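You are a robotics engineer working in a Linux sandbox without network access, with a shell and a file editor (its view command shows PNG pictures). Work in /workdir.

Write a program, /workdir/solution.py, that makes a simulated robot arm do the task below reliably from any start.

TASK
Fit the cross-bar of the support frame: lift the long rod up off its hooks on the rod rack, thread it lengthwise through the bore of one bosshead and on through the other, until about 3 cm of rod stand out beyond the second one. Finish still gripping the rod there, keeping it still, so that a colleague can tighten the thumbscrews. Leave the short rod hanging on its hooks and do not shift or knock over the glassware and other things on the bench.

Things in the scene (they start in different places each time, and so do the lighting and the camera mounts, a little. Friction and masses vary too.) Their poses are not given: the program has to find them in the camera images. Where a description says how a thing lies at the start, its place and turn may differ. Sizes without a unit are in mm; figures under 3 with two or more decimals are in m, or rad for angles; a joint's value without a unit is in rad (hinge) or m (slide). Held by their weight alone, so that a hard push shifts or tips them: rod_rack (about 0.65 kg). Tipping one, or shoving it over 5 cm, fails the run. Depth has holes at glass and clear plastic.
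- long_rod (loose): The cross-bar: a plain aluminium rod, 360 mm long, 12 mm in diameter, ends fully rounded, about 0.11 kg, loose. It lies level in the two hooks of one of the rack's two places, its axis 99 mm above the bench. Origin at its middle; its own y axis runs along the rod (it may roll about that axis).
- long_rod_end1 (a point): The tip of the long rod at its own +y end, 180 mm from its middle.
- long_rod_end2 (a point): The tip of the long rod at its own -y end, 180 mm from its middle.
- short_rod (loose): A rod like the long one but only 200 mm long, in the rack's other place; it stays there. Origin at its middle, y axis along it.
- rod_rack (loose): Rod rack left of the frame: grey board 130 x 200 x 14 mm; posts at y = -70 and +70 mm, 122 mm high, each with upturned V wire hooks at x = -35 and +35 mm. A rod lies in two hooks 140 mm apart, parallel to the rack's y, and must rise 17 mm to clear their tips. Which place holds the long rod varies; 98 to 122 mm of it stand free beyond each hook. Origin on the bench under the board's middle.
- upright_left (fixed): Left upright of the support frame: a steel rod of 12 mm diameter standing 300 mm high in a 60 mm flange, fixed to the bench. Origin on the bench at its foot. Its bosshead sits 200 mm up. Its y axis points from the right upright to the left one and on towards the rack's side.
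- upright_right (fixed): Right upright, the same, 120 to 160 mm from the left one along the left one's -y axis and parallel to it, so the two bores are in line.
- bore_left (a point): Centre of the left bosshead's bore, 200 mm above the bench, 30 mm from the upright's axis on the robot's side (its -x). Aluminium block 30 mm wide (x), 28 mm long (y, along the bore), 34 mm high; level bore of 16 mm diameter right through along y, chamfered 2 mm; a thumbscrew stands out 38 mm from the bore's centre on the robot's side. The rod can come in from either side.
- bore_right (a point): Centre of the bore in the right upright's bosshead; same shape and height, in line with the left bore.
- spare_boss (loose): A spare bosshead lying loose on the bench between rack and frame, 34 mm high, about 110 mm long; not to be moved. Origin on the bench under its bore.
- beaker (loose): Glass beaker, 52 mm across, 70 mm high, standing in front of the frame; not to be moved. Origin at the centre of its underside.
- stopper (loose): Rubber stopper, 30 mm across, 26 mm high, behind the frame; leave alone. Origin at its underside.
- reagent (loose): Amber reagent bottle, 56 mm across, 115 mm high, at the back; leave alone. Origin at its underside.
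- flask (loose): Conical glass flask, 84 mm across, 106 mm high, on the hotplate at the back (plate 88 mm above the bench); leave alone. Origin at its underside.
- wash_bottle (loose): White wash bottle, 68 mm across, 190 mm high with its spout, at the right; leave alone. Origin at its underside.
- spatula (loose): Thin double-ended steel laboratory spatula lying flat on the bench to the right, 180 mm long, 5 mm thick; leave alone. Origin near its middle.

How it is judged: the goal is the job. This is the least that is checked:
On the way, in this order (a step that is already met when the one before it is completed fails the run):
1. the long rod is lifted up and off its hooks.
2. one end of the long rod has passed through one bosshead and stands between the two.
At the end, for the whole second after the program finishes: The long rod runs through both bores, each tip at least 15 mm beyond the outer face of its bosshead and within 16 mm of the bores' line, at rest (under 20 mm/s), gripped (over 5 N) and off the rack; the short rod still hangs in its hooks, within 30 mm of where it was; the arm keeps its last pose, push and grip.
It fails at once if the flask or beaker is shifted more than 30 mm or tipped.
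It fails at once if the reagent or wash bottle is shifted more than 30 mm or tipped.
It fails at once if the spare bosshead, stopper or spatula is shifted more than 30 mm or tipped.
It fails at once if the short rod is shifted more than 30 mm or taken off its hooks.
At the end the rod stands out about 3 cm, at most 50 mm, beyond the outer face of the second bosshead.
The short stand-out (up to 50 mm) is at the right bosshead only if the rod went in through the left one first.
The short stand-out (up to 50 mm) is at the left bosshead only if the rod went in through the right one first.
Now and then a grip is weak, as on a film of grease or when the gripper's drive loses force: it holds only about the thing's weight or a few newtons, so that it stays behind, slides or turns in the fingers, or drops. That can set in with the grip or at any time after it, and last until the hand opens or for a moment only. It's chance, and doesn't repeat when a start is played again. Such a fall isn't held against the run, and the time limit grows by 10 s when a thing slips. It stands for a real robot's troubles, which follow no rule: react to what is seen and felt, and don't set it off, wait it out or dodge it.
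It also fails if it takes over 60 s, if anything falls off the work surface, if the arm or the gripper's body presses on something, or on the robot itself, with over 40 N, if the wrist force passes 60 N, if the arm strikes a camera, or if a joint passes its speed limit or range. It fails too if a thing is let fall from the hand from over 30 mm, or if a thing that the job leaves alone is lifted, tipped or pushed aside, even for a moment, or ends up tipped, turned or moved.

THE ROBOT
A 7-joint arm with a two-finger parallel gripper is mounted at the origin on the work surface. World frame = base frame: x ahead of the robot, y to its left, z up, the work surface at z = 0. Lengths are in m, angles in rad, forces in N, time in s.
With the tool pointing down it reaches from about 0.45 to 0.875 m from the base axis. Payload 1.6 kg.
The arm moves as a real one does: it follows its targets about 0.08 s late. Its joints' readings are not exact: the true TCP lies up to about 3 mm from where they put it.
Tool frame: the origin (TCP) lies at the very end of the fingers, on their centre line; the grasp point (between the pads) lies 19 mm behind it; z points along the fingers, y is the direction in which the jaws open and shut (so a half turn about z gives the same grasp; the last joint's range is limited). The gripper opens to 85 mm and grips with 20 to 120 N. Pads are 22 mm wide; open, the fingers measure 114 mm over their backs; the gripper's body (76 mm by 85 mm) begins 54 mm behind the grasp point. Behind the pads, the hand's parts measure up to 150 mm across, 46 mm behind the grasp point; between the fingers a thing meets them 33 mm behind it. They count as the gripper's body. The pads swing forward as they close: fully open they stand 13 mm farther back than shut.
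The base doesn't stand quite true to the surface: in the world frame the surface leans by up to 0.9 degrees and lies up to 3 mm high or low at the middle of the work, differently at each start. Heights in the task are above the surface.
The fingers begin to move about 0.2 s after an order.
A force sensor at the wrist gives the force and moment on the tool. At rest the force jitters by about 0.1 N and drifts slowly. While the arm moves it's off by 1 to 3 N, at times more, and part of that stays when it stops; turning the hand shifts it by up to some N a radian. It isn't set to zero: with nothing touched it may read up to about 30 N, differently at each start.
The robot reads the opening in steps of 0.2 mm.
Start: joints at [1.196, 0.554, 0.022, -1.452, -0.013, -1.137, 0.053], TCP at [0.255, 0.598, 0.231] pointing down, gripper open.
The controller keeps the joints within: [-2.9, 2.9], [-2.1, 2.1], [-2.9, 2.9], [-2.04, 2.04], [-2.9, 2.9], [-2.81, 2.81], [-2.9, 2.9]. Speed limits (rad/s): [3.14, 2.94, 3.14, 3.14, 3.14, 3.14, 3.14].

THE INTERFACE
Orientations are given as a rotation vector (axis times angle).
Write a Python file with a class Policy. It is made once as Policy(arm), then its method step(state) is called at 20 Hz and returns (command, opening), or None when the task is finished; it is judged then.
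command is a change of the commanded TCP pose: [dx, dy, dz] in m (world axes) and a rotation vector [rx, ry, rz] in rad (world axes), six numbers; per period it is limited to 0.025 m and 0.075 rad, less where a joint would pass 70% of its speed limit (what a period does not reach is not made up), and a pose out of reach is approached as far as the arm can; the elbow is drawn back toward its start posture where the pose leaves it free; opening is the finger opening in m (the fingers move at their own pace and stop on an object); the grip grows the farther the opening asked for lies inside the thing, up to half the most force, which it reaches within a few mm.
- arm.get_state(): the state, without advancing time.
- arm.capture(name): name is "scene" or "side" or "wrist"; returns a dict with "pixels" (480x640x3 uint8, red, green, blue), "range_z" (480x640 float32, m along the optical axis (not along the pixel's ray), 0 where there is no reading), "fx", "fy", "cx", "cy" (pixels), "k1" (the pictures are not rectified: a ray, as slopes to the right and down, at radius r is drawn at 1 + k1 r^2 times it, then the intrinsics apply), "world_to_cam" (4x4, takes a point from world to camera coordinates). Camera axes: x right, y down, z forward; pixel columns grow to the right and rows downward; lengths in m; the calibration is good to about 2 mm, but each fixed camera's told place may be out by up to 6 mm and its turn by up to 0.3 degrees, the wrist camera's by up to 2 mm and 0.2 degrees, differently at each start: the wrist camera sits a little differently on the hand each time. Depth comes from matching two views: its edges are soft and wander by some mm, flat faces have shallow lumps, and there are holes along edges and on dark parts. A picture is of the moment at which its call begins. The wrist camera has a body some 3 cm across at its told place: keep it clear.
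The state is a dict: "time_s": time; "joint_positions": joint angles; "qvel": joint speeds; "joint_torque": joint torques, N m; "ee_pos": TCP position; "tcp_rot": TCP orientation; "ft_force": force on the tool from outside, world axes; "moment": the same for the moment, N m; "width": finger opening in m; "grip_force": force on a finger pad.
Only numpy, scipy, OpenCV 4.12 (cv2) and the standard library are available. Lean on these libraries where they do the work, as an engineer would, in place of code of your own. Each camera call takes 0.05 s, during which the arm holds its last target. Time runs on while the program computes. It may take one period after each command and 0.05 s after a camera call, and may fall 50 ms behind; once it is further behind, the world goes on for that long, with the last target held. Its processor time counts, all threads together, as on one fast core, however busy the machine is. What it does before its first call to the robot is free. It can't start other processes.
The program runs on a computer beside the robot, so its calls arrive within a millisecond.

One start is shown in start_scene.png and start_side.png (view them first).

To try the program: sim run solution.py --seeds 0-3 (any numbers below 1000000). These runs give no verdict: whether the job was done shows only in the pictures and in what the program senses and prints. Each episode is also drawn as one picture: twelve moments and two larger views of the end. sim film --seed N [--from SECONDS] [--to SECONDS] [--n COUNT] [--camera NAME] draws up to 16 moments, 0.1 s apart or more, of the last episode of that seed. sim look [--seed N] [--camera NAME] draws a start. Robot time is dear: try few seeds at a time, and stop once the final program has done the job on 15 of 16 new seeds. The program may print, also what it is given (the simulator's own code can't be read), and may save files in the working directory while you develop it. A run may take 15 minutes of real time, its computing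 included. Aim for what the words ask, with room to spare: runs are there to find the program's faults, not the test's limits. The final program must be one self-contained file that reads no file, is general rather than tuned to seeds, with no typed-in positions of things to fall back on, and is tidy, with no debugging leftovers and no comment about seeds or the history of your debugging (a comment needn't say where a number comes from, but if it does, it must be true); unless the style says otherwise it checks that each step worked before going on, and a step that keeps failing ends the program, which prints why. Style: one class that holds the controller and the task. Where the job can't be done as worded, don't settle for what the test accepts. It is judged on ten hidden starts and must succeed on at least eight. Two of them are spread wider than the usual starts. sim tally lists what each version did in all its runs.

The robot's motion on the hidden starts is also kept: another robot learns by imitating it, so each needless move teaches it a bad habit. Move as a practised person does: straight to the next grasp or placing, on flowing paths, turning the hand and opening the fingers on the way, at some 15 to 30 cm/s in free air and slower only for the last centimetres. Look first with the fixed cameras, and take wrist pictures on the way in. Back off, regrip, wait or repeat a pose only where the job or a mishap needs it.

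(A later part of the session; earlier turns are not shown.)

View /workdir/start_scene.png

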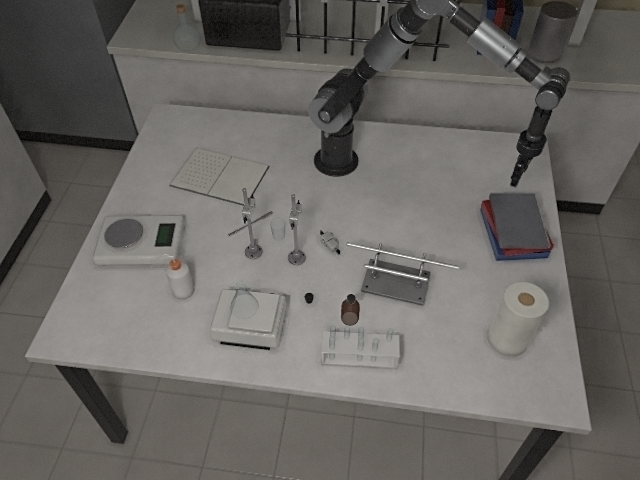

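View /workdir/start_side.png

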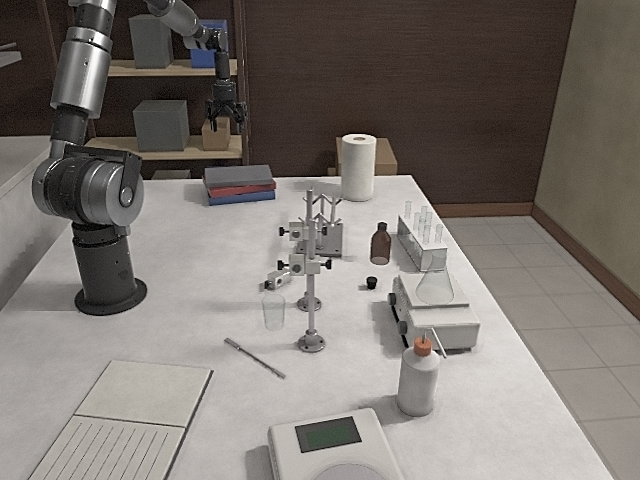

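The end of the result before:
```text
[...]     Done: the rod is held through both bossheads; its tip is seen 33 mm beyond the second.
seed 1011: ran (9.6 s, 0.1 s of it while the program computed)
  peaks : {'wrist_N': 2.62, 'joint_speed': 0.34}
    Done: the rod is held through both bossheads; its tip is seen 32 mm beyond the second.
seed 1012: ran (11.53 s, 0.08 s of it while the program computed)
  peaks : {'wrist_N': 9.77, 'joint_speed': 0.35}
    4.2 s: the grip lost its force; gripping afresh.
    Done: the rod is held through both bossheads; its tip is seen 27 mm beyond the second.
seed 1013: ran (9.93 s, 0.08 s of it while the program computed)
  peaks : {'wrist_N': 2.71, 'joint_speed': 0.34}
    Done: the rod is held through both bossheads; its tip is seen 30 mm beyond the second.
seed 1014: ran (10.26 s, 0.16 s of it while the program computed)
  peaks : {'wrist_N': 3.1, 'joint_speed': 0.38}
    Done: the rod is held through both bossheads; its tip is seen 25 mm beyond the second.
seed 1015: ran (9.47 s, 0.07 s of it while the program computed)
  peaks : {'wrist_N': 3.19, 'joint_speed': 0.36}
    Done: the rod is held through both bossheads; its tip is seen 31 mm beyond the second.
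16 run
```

```bash
cd /workdir; cp $(ls -t pics/film_*_1008.png | head -1) a.png; cp $(ls -t pics/film_*_1014.png | head -1) b.png; python3 -c "
import cv2,glob,numpy as np
f=[sorted(glob.glob(f'pics/film_*_{s}.png'))[-1] for s in range(1000,1016)]
I=[cv2.imread(x)[675+100:675+360,600+200:600+480] for x in f]
cv2.imwrite('c.png',cv2.resize(np.vstack([np.hstack(I[i:i+4]) for i in range(0,16,4)]),None,fx=1.6,fy=1.6,interpolation=cv2.INTER_CUBIC))"; sim tally | tail -8; grep -n -i -E "seed|debug|dbg|pickle|open\(" solution.py; wc -l solution.py
```

View /workdir/a.png

View /workdir/b.png

View /workdir/c.png

```text
version 10, dev.py: 4 runs, on seeds 26-29; peak wrist force 12 N, highest fall 130 mm, largest shift of a thing to be left alone 1 mm
version 11, dev.py: 8 runs, on seeds 26-33; peak wrist force 12 N, highest fall 131 mm, largest shift of a thing to be left alone 3 mm
version 12, dev.py: 4 runs, on seeds 34-37; peak wrist force 4 N, highest fall 0 mm, largest shift of a thing to be left alone 0 mm
version 13, dev.py: 6 runs, on seeds 38-43; peak wrist force 16 N, highest fall 0 mm, largest shift of a thing to be left alone 1 mm
version 14, dev.py: 2 runs, on seeds 44-45; peak wrist force 3 N, highest fall 0 mm, largest shift of a thing to be left alone 0 mm
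version 15, dev.py: 5 runs, on seeds 46-50; peak wrist force 6 N, highest fall 6 mm, largest shift of a thing to be left alone 0 mm
version 16, dev.py: 3 runs, on seeds 46-48; peak wrist force 3 N, highest fall 5 mm, largest shift of a thing to be left alone 0 mm
version 17, solution.py as it stands: 16 runs, on seeds 1000-1015; peak wrist force 10 N, highest fall 0 mm, largest shift of a thing to be left alone 1 mm
1107 solution.py
```

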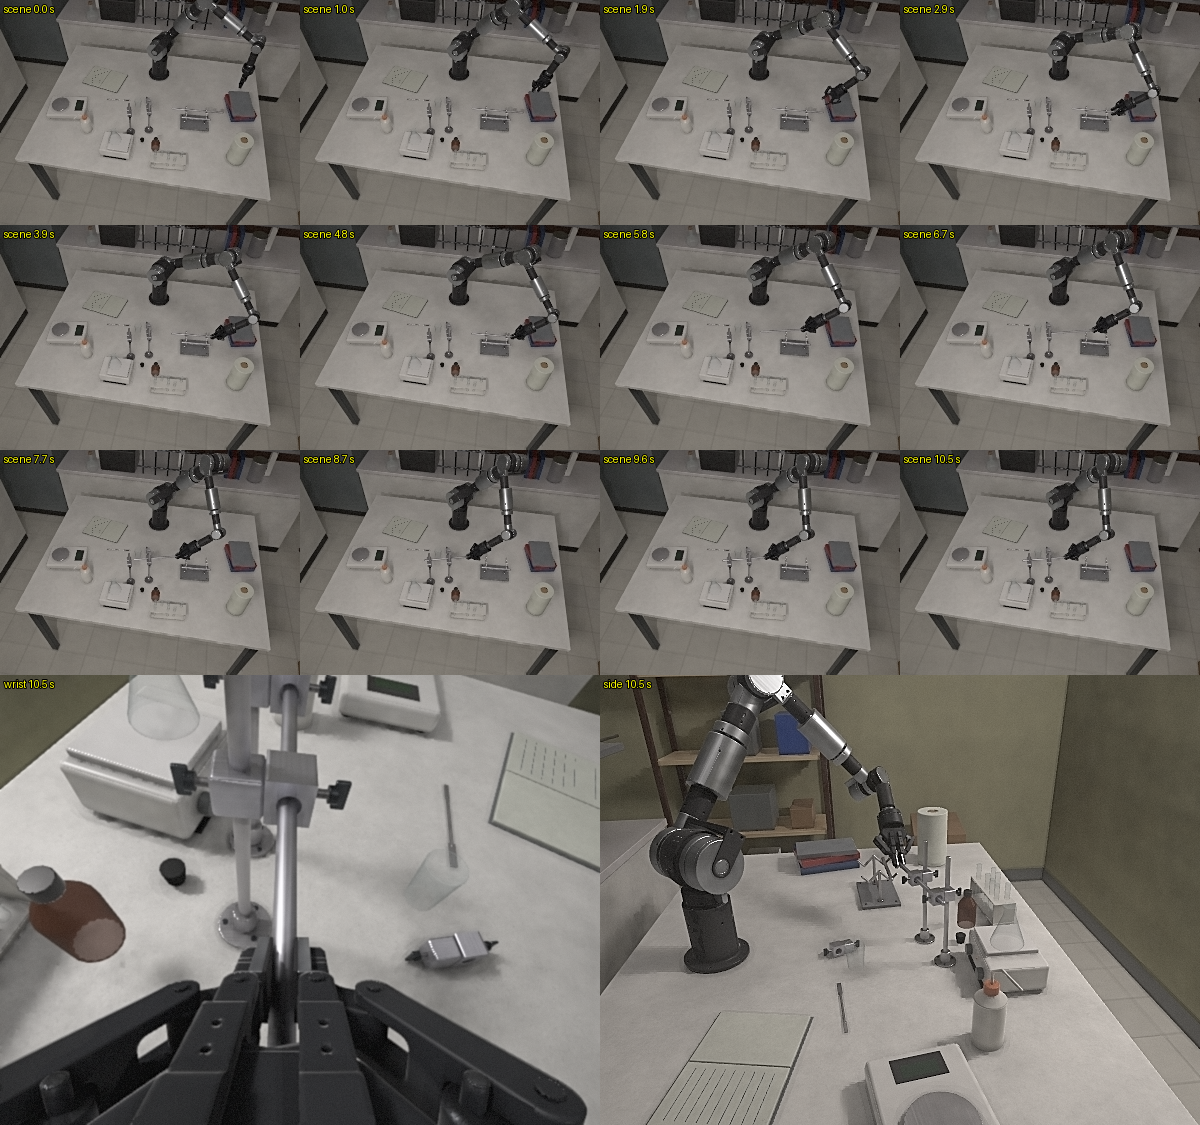

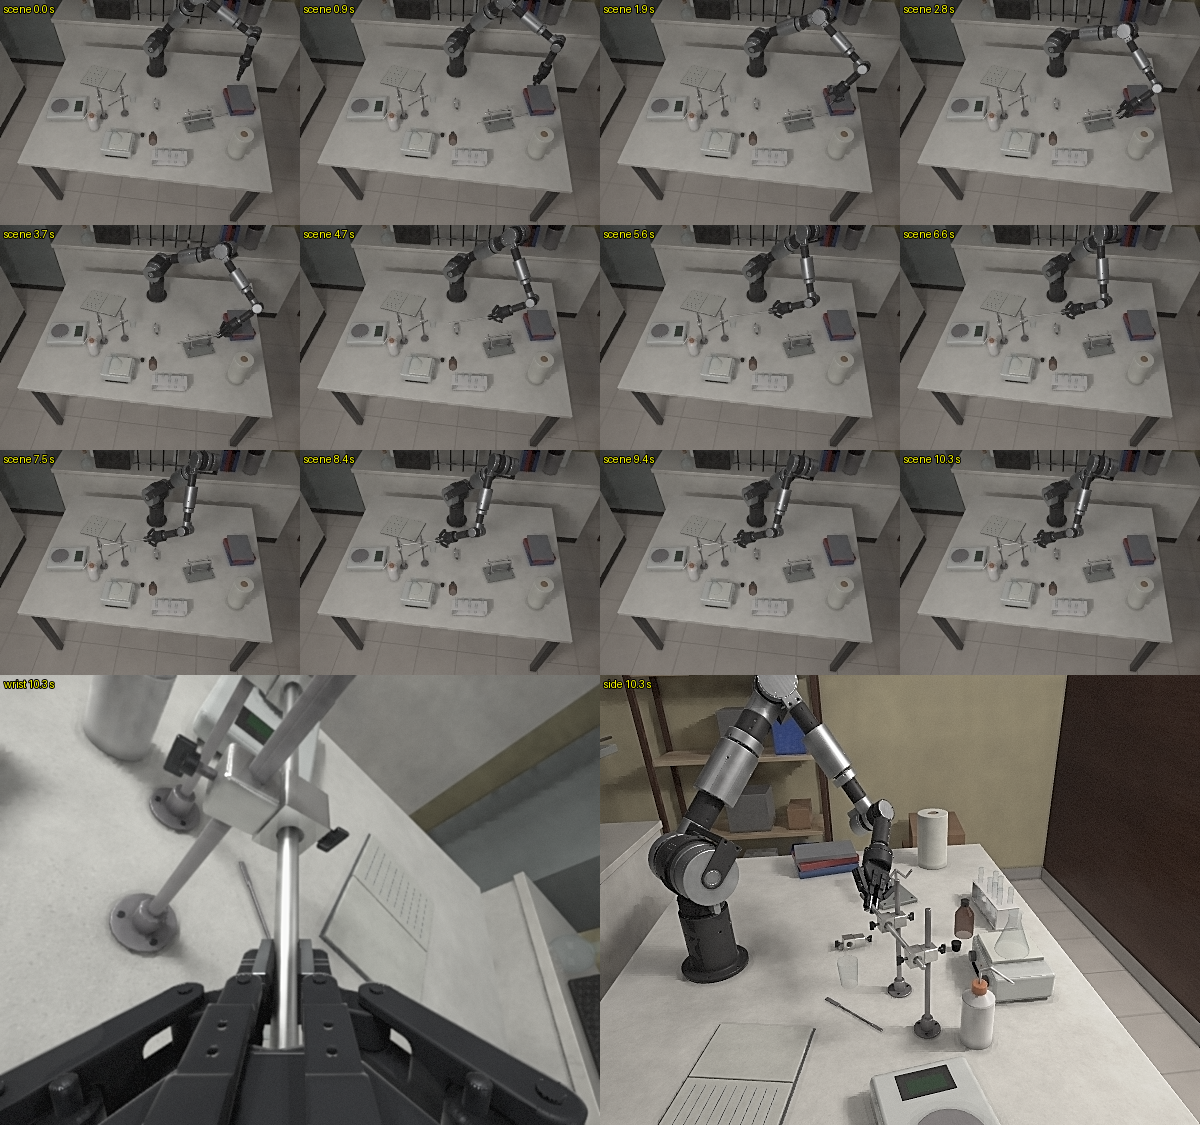

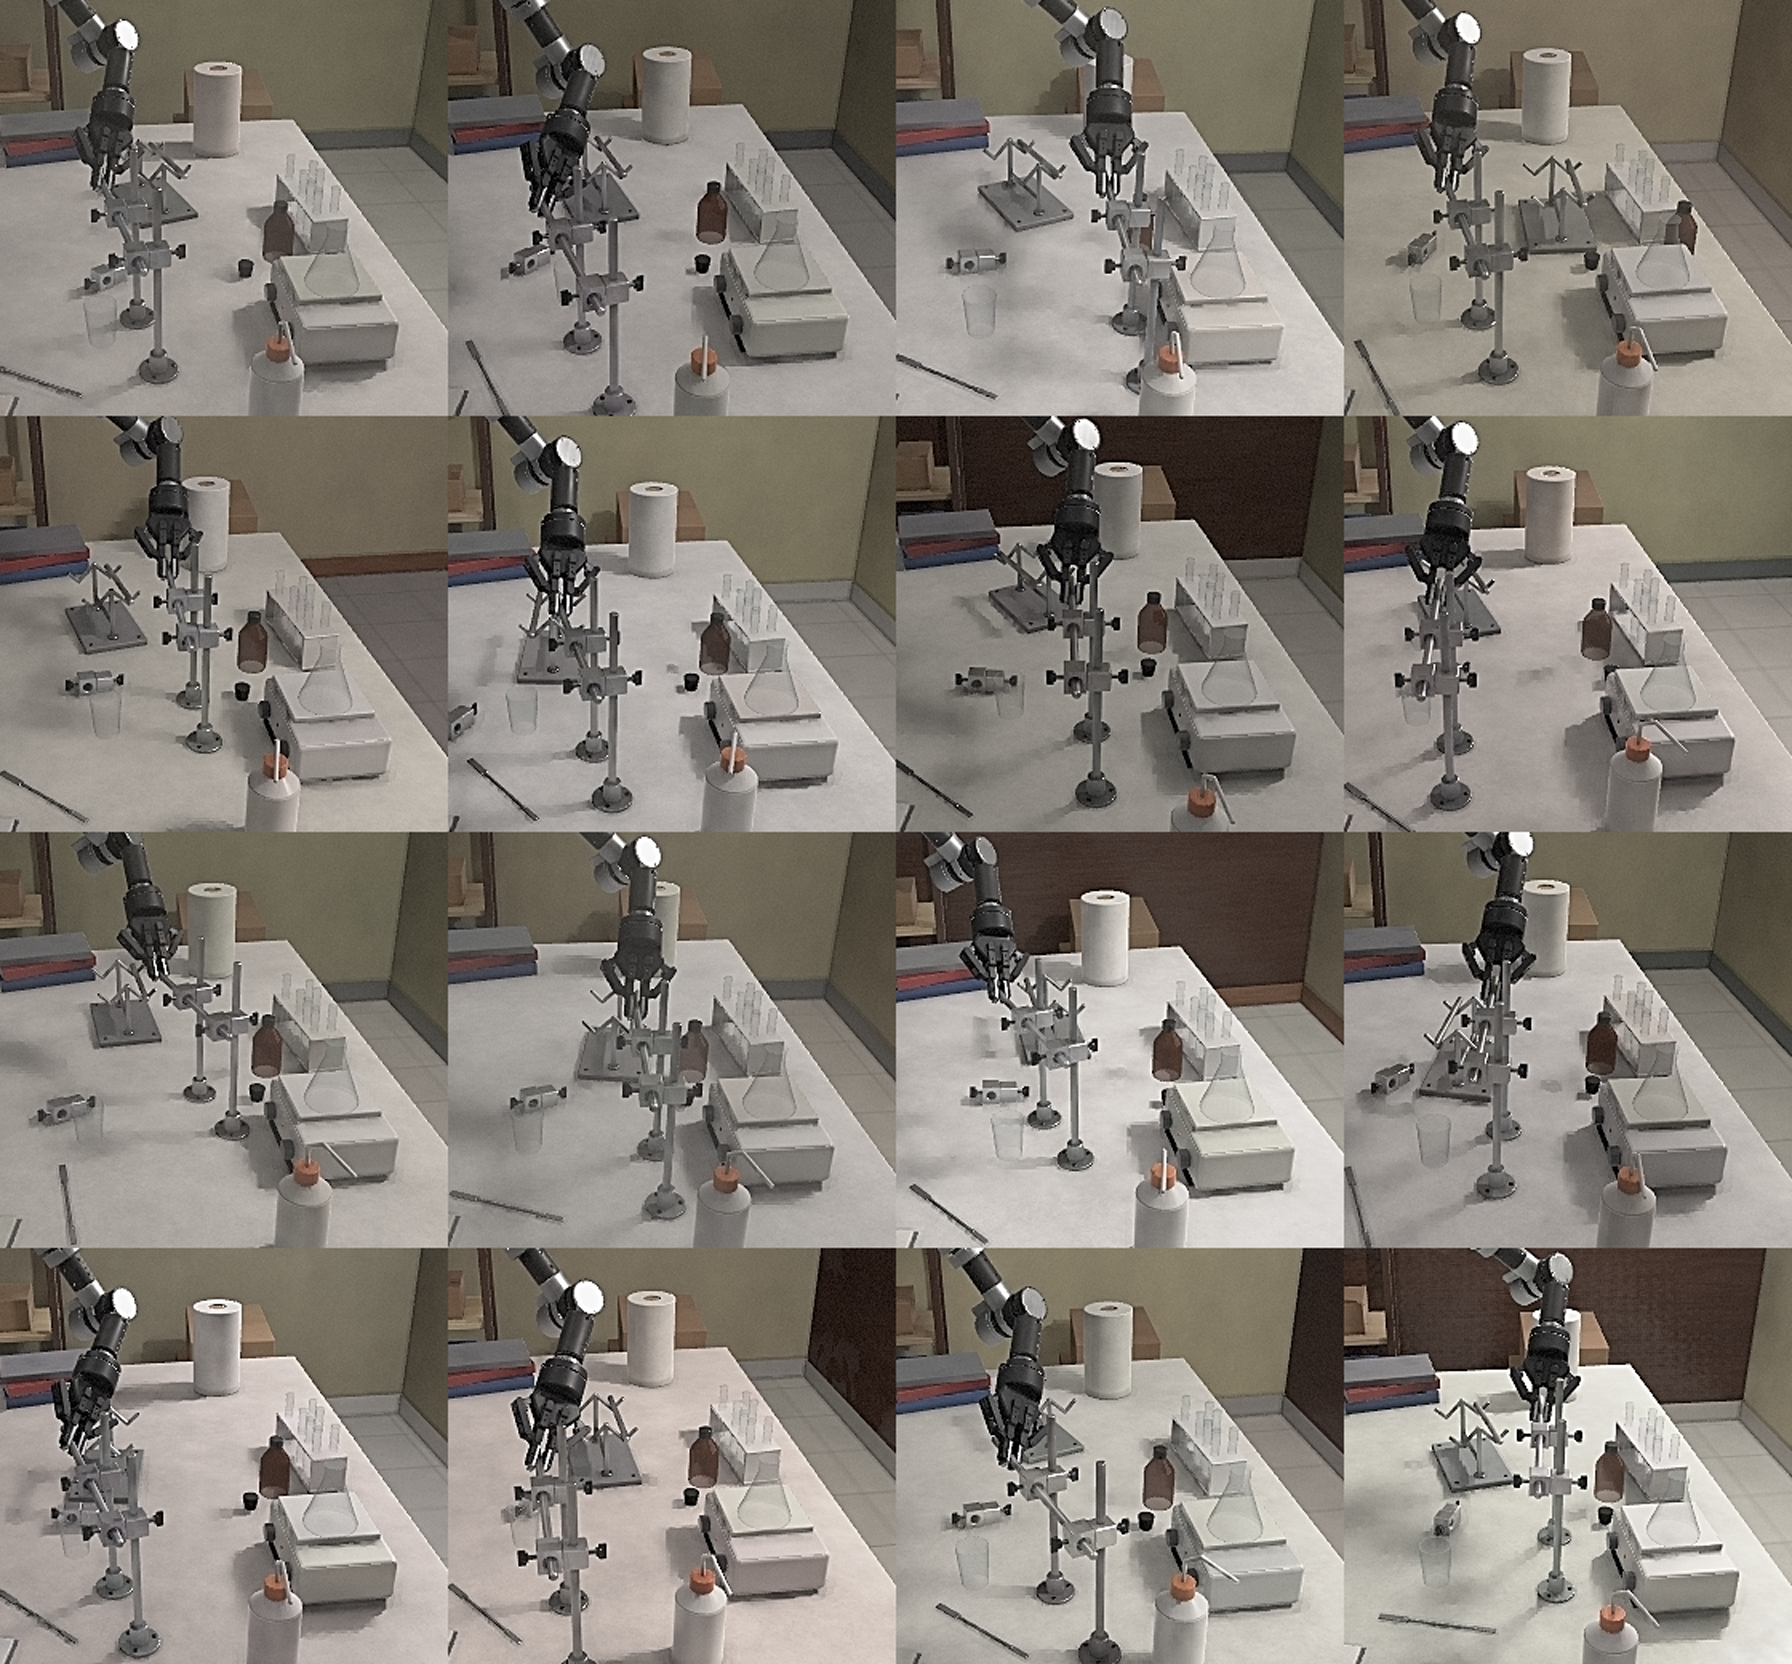

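```bash
cd /workdir; grep -E "^    def " solution.py | sed 's/(.*//' | sort | uniq -d; grep -c "^class" solution.py; python3 -m pyflakes solution.py 2>&1 | head; sim tally | head -12; rm -rf d dev.py __pycache__
```

```text
1
versions 1-5: 28 runs
version 6, dev.py: 6 runs, on seeds 0-5; peak wrist force 63 N, highest fall 0 mm, largest shift of a thing to be left alone 2 mm
version 7, dev.py: 10 runs, on seeds 6-15; peak wrist force 9 N, highest fall 0 mm, largest shift of a thing to be left alone 0 mm
version 8, dev.py: 13 runs, on seeds 6,14-25; peak wrist force 11 N, highest fall 0 mm, largest shift of a thing to be left alone 0 mm
version 9, dev.py: 2 runs, on seeds 20,24; peak wrist force 10 N, highest fall 0 mm, largest shift of a thing to be left alone 1 mm
version 10, dev.py: 4 runs, on seeds 26-29; peak wrist force 12 N, highest fall 130 mm, largest shift of a thing to be left alone 1 mm
version 11, dev.py: 8 runs, on seeds 26-33; peak wrist force 12 N, highest fall 131 mm, largest shift of a thing to be left alone 3 mm
version 12, dev.py: 4 runs, on seeds 34-37; peak wrist force 4 N, highest fall 0 mm, largest shift of a thing to be left alone 0 mm
version 13, dev.py: 6 runs, on seeds 38-43; peak wrist force 16 N, highest fall 0 mm, largest shift of a thing to be left alone 1 mm
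version 14, dev.py: 2 runs, on seeds 44-45; peak wrist force 3 N, highest fall 0 mm, largest shift of a thing to be left alone 0 mm
version 15, dev.py: 5 runs, on seeds 46-50; peak wrist force 6 N, highest fall 6 mm, largest shift of a thing to be left alone 0 mm
version 16, dev.py: 3 runs, on seeds 46-48; peak wrist force 3 N, highest fall 5 mm, largest shift of a thing to be left alone 0 mm
```

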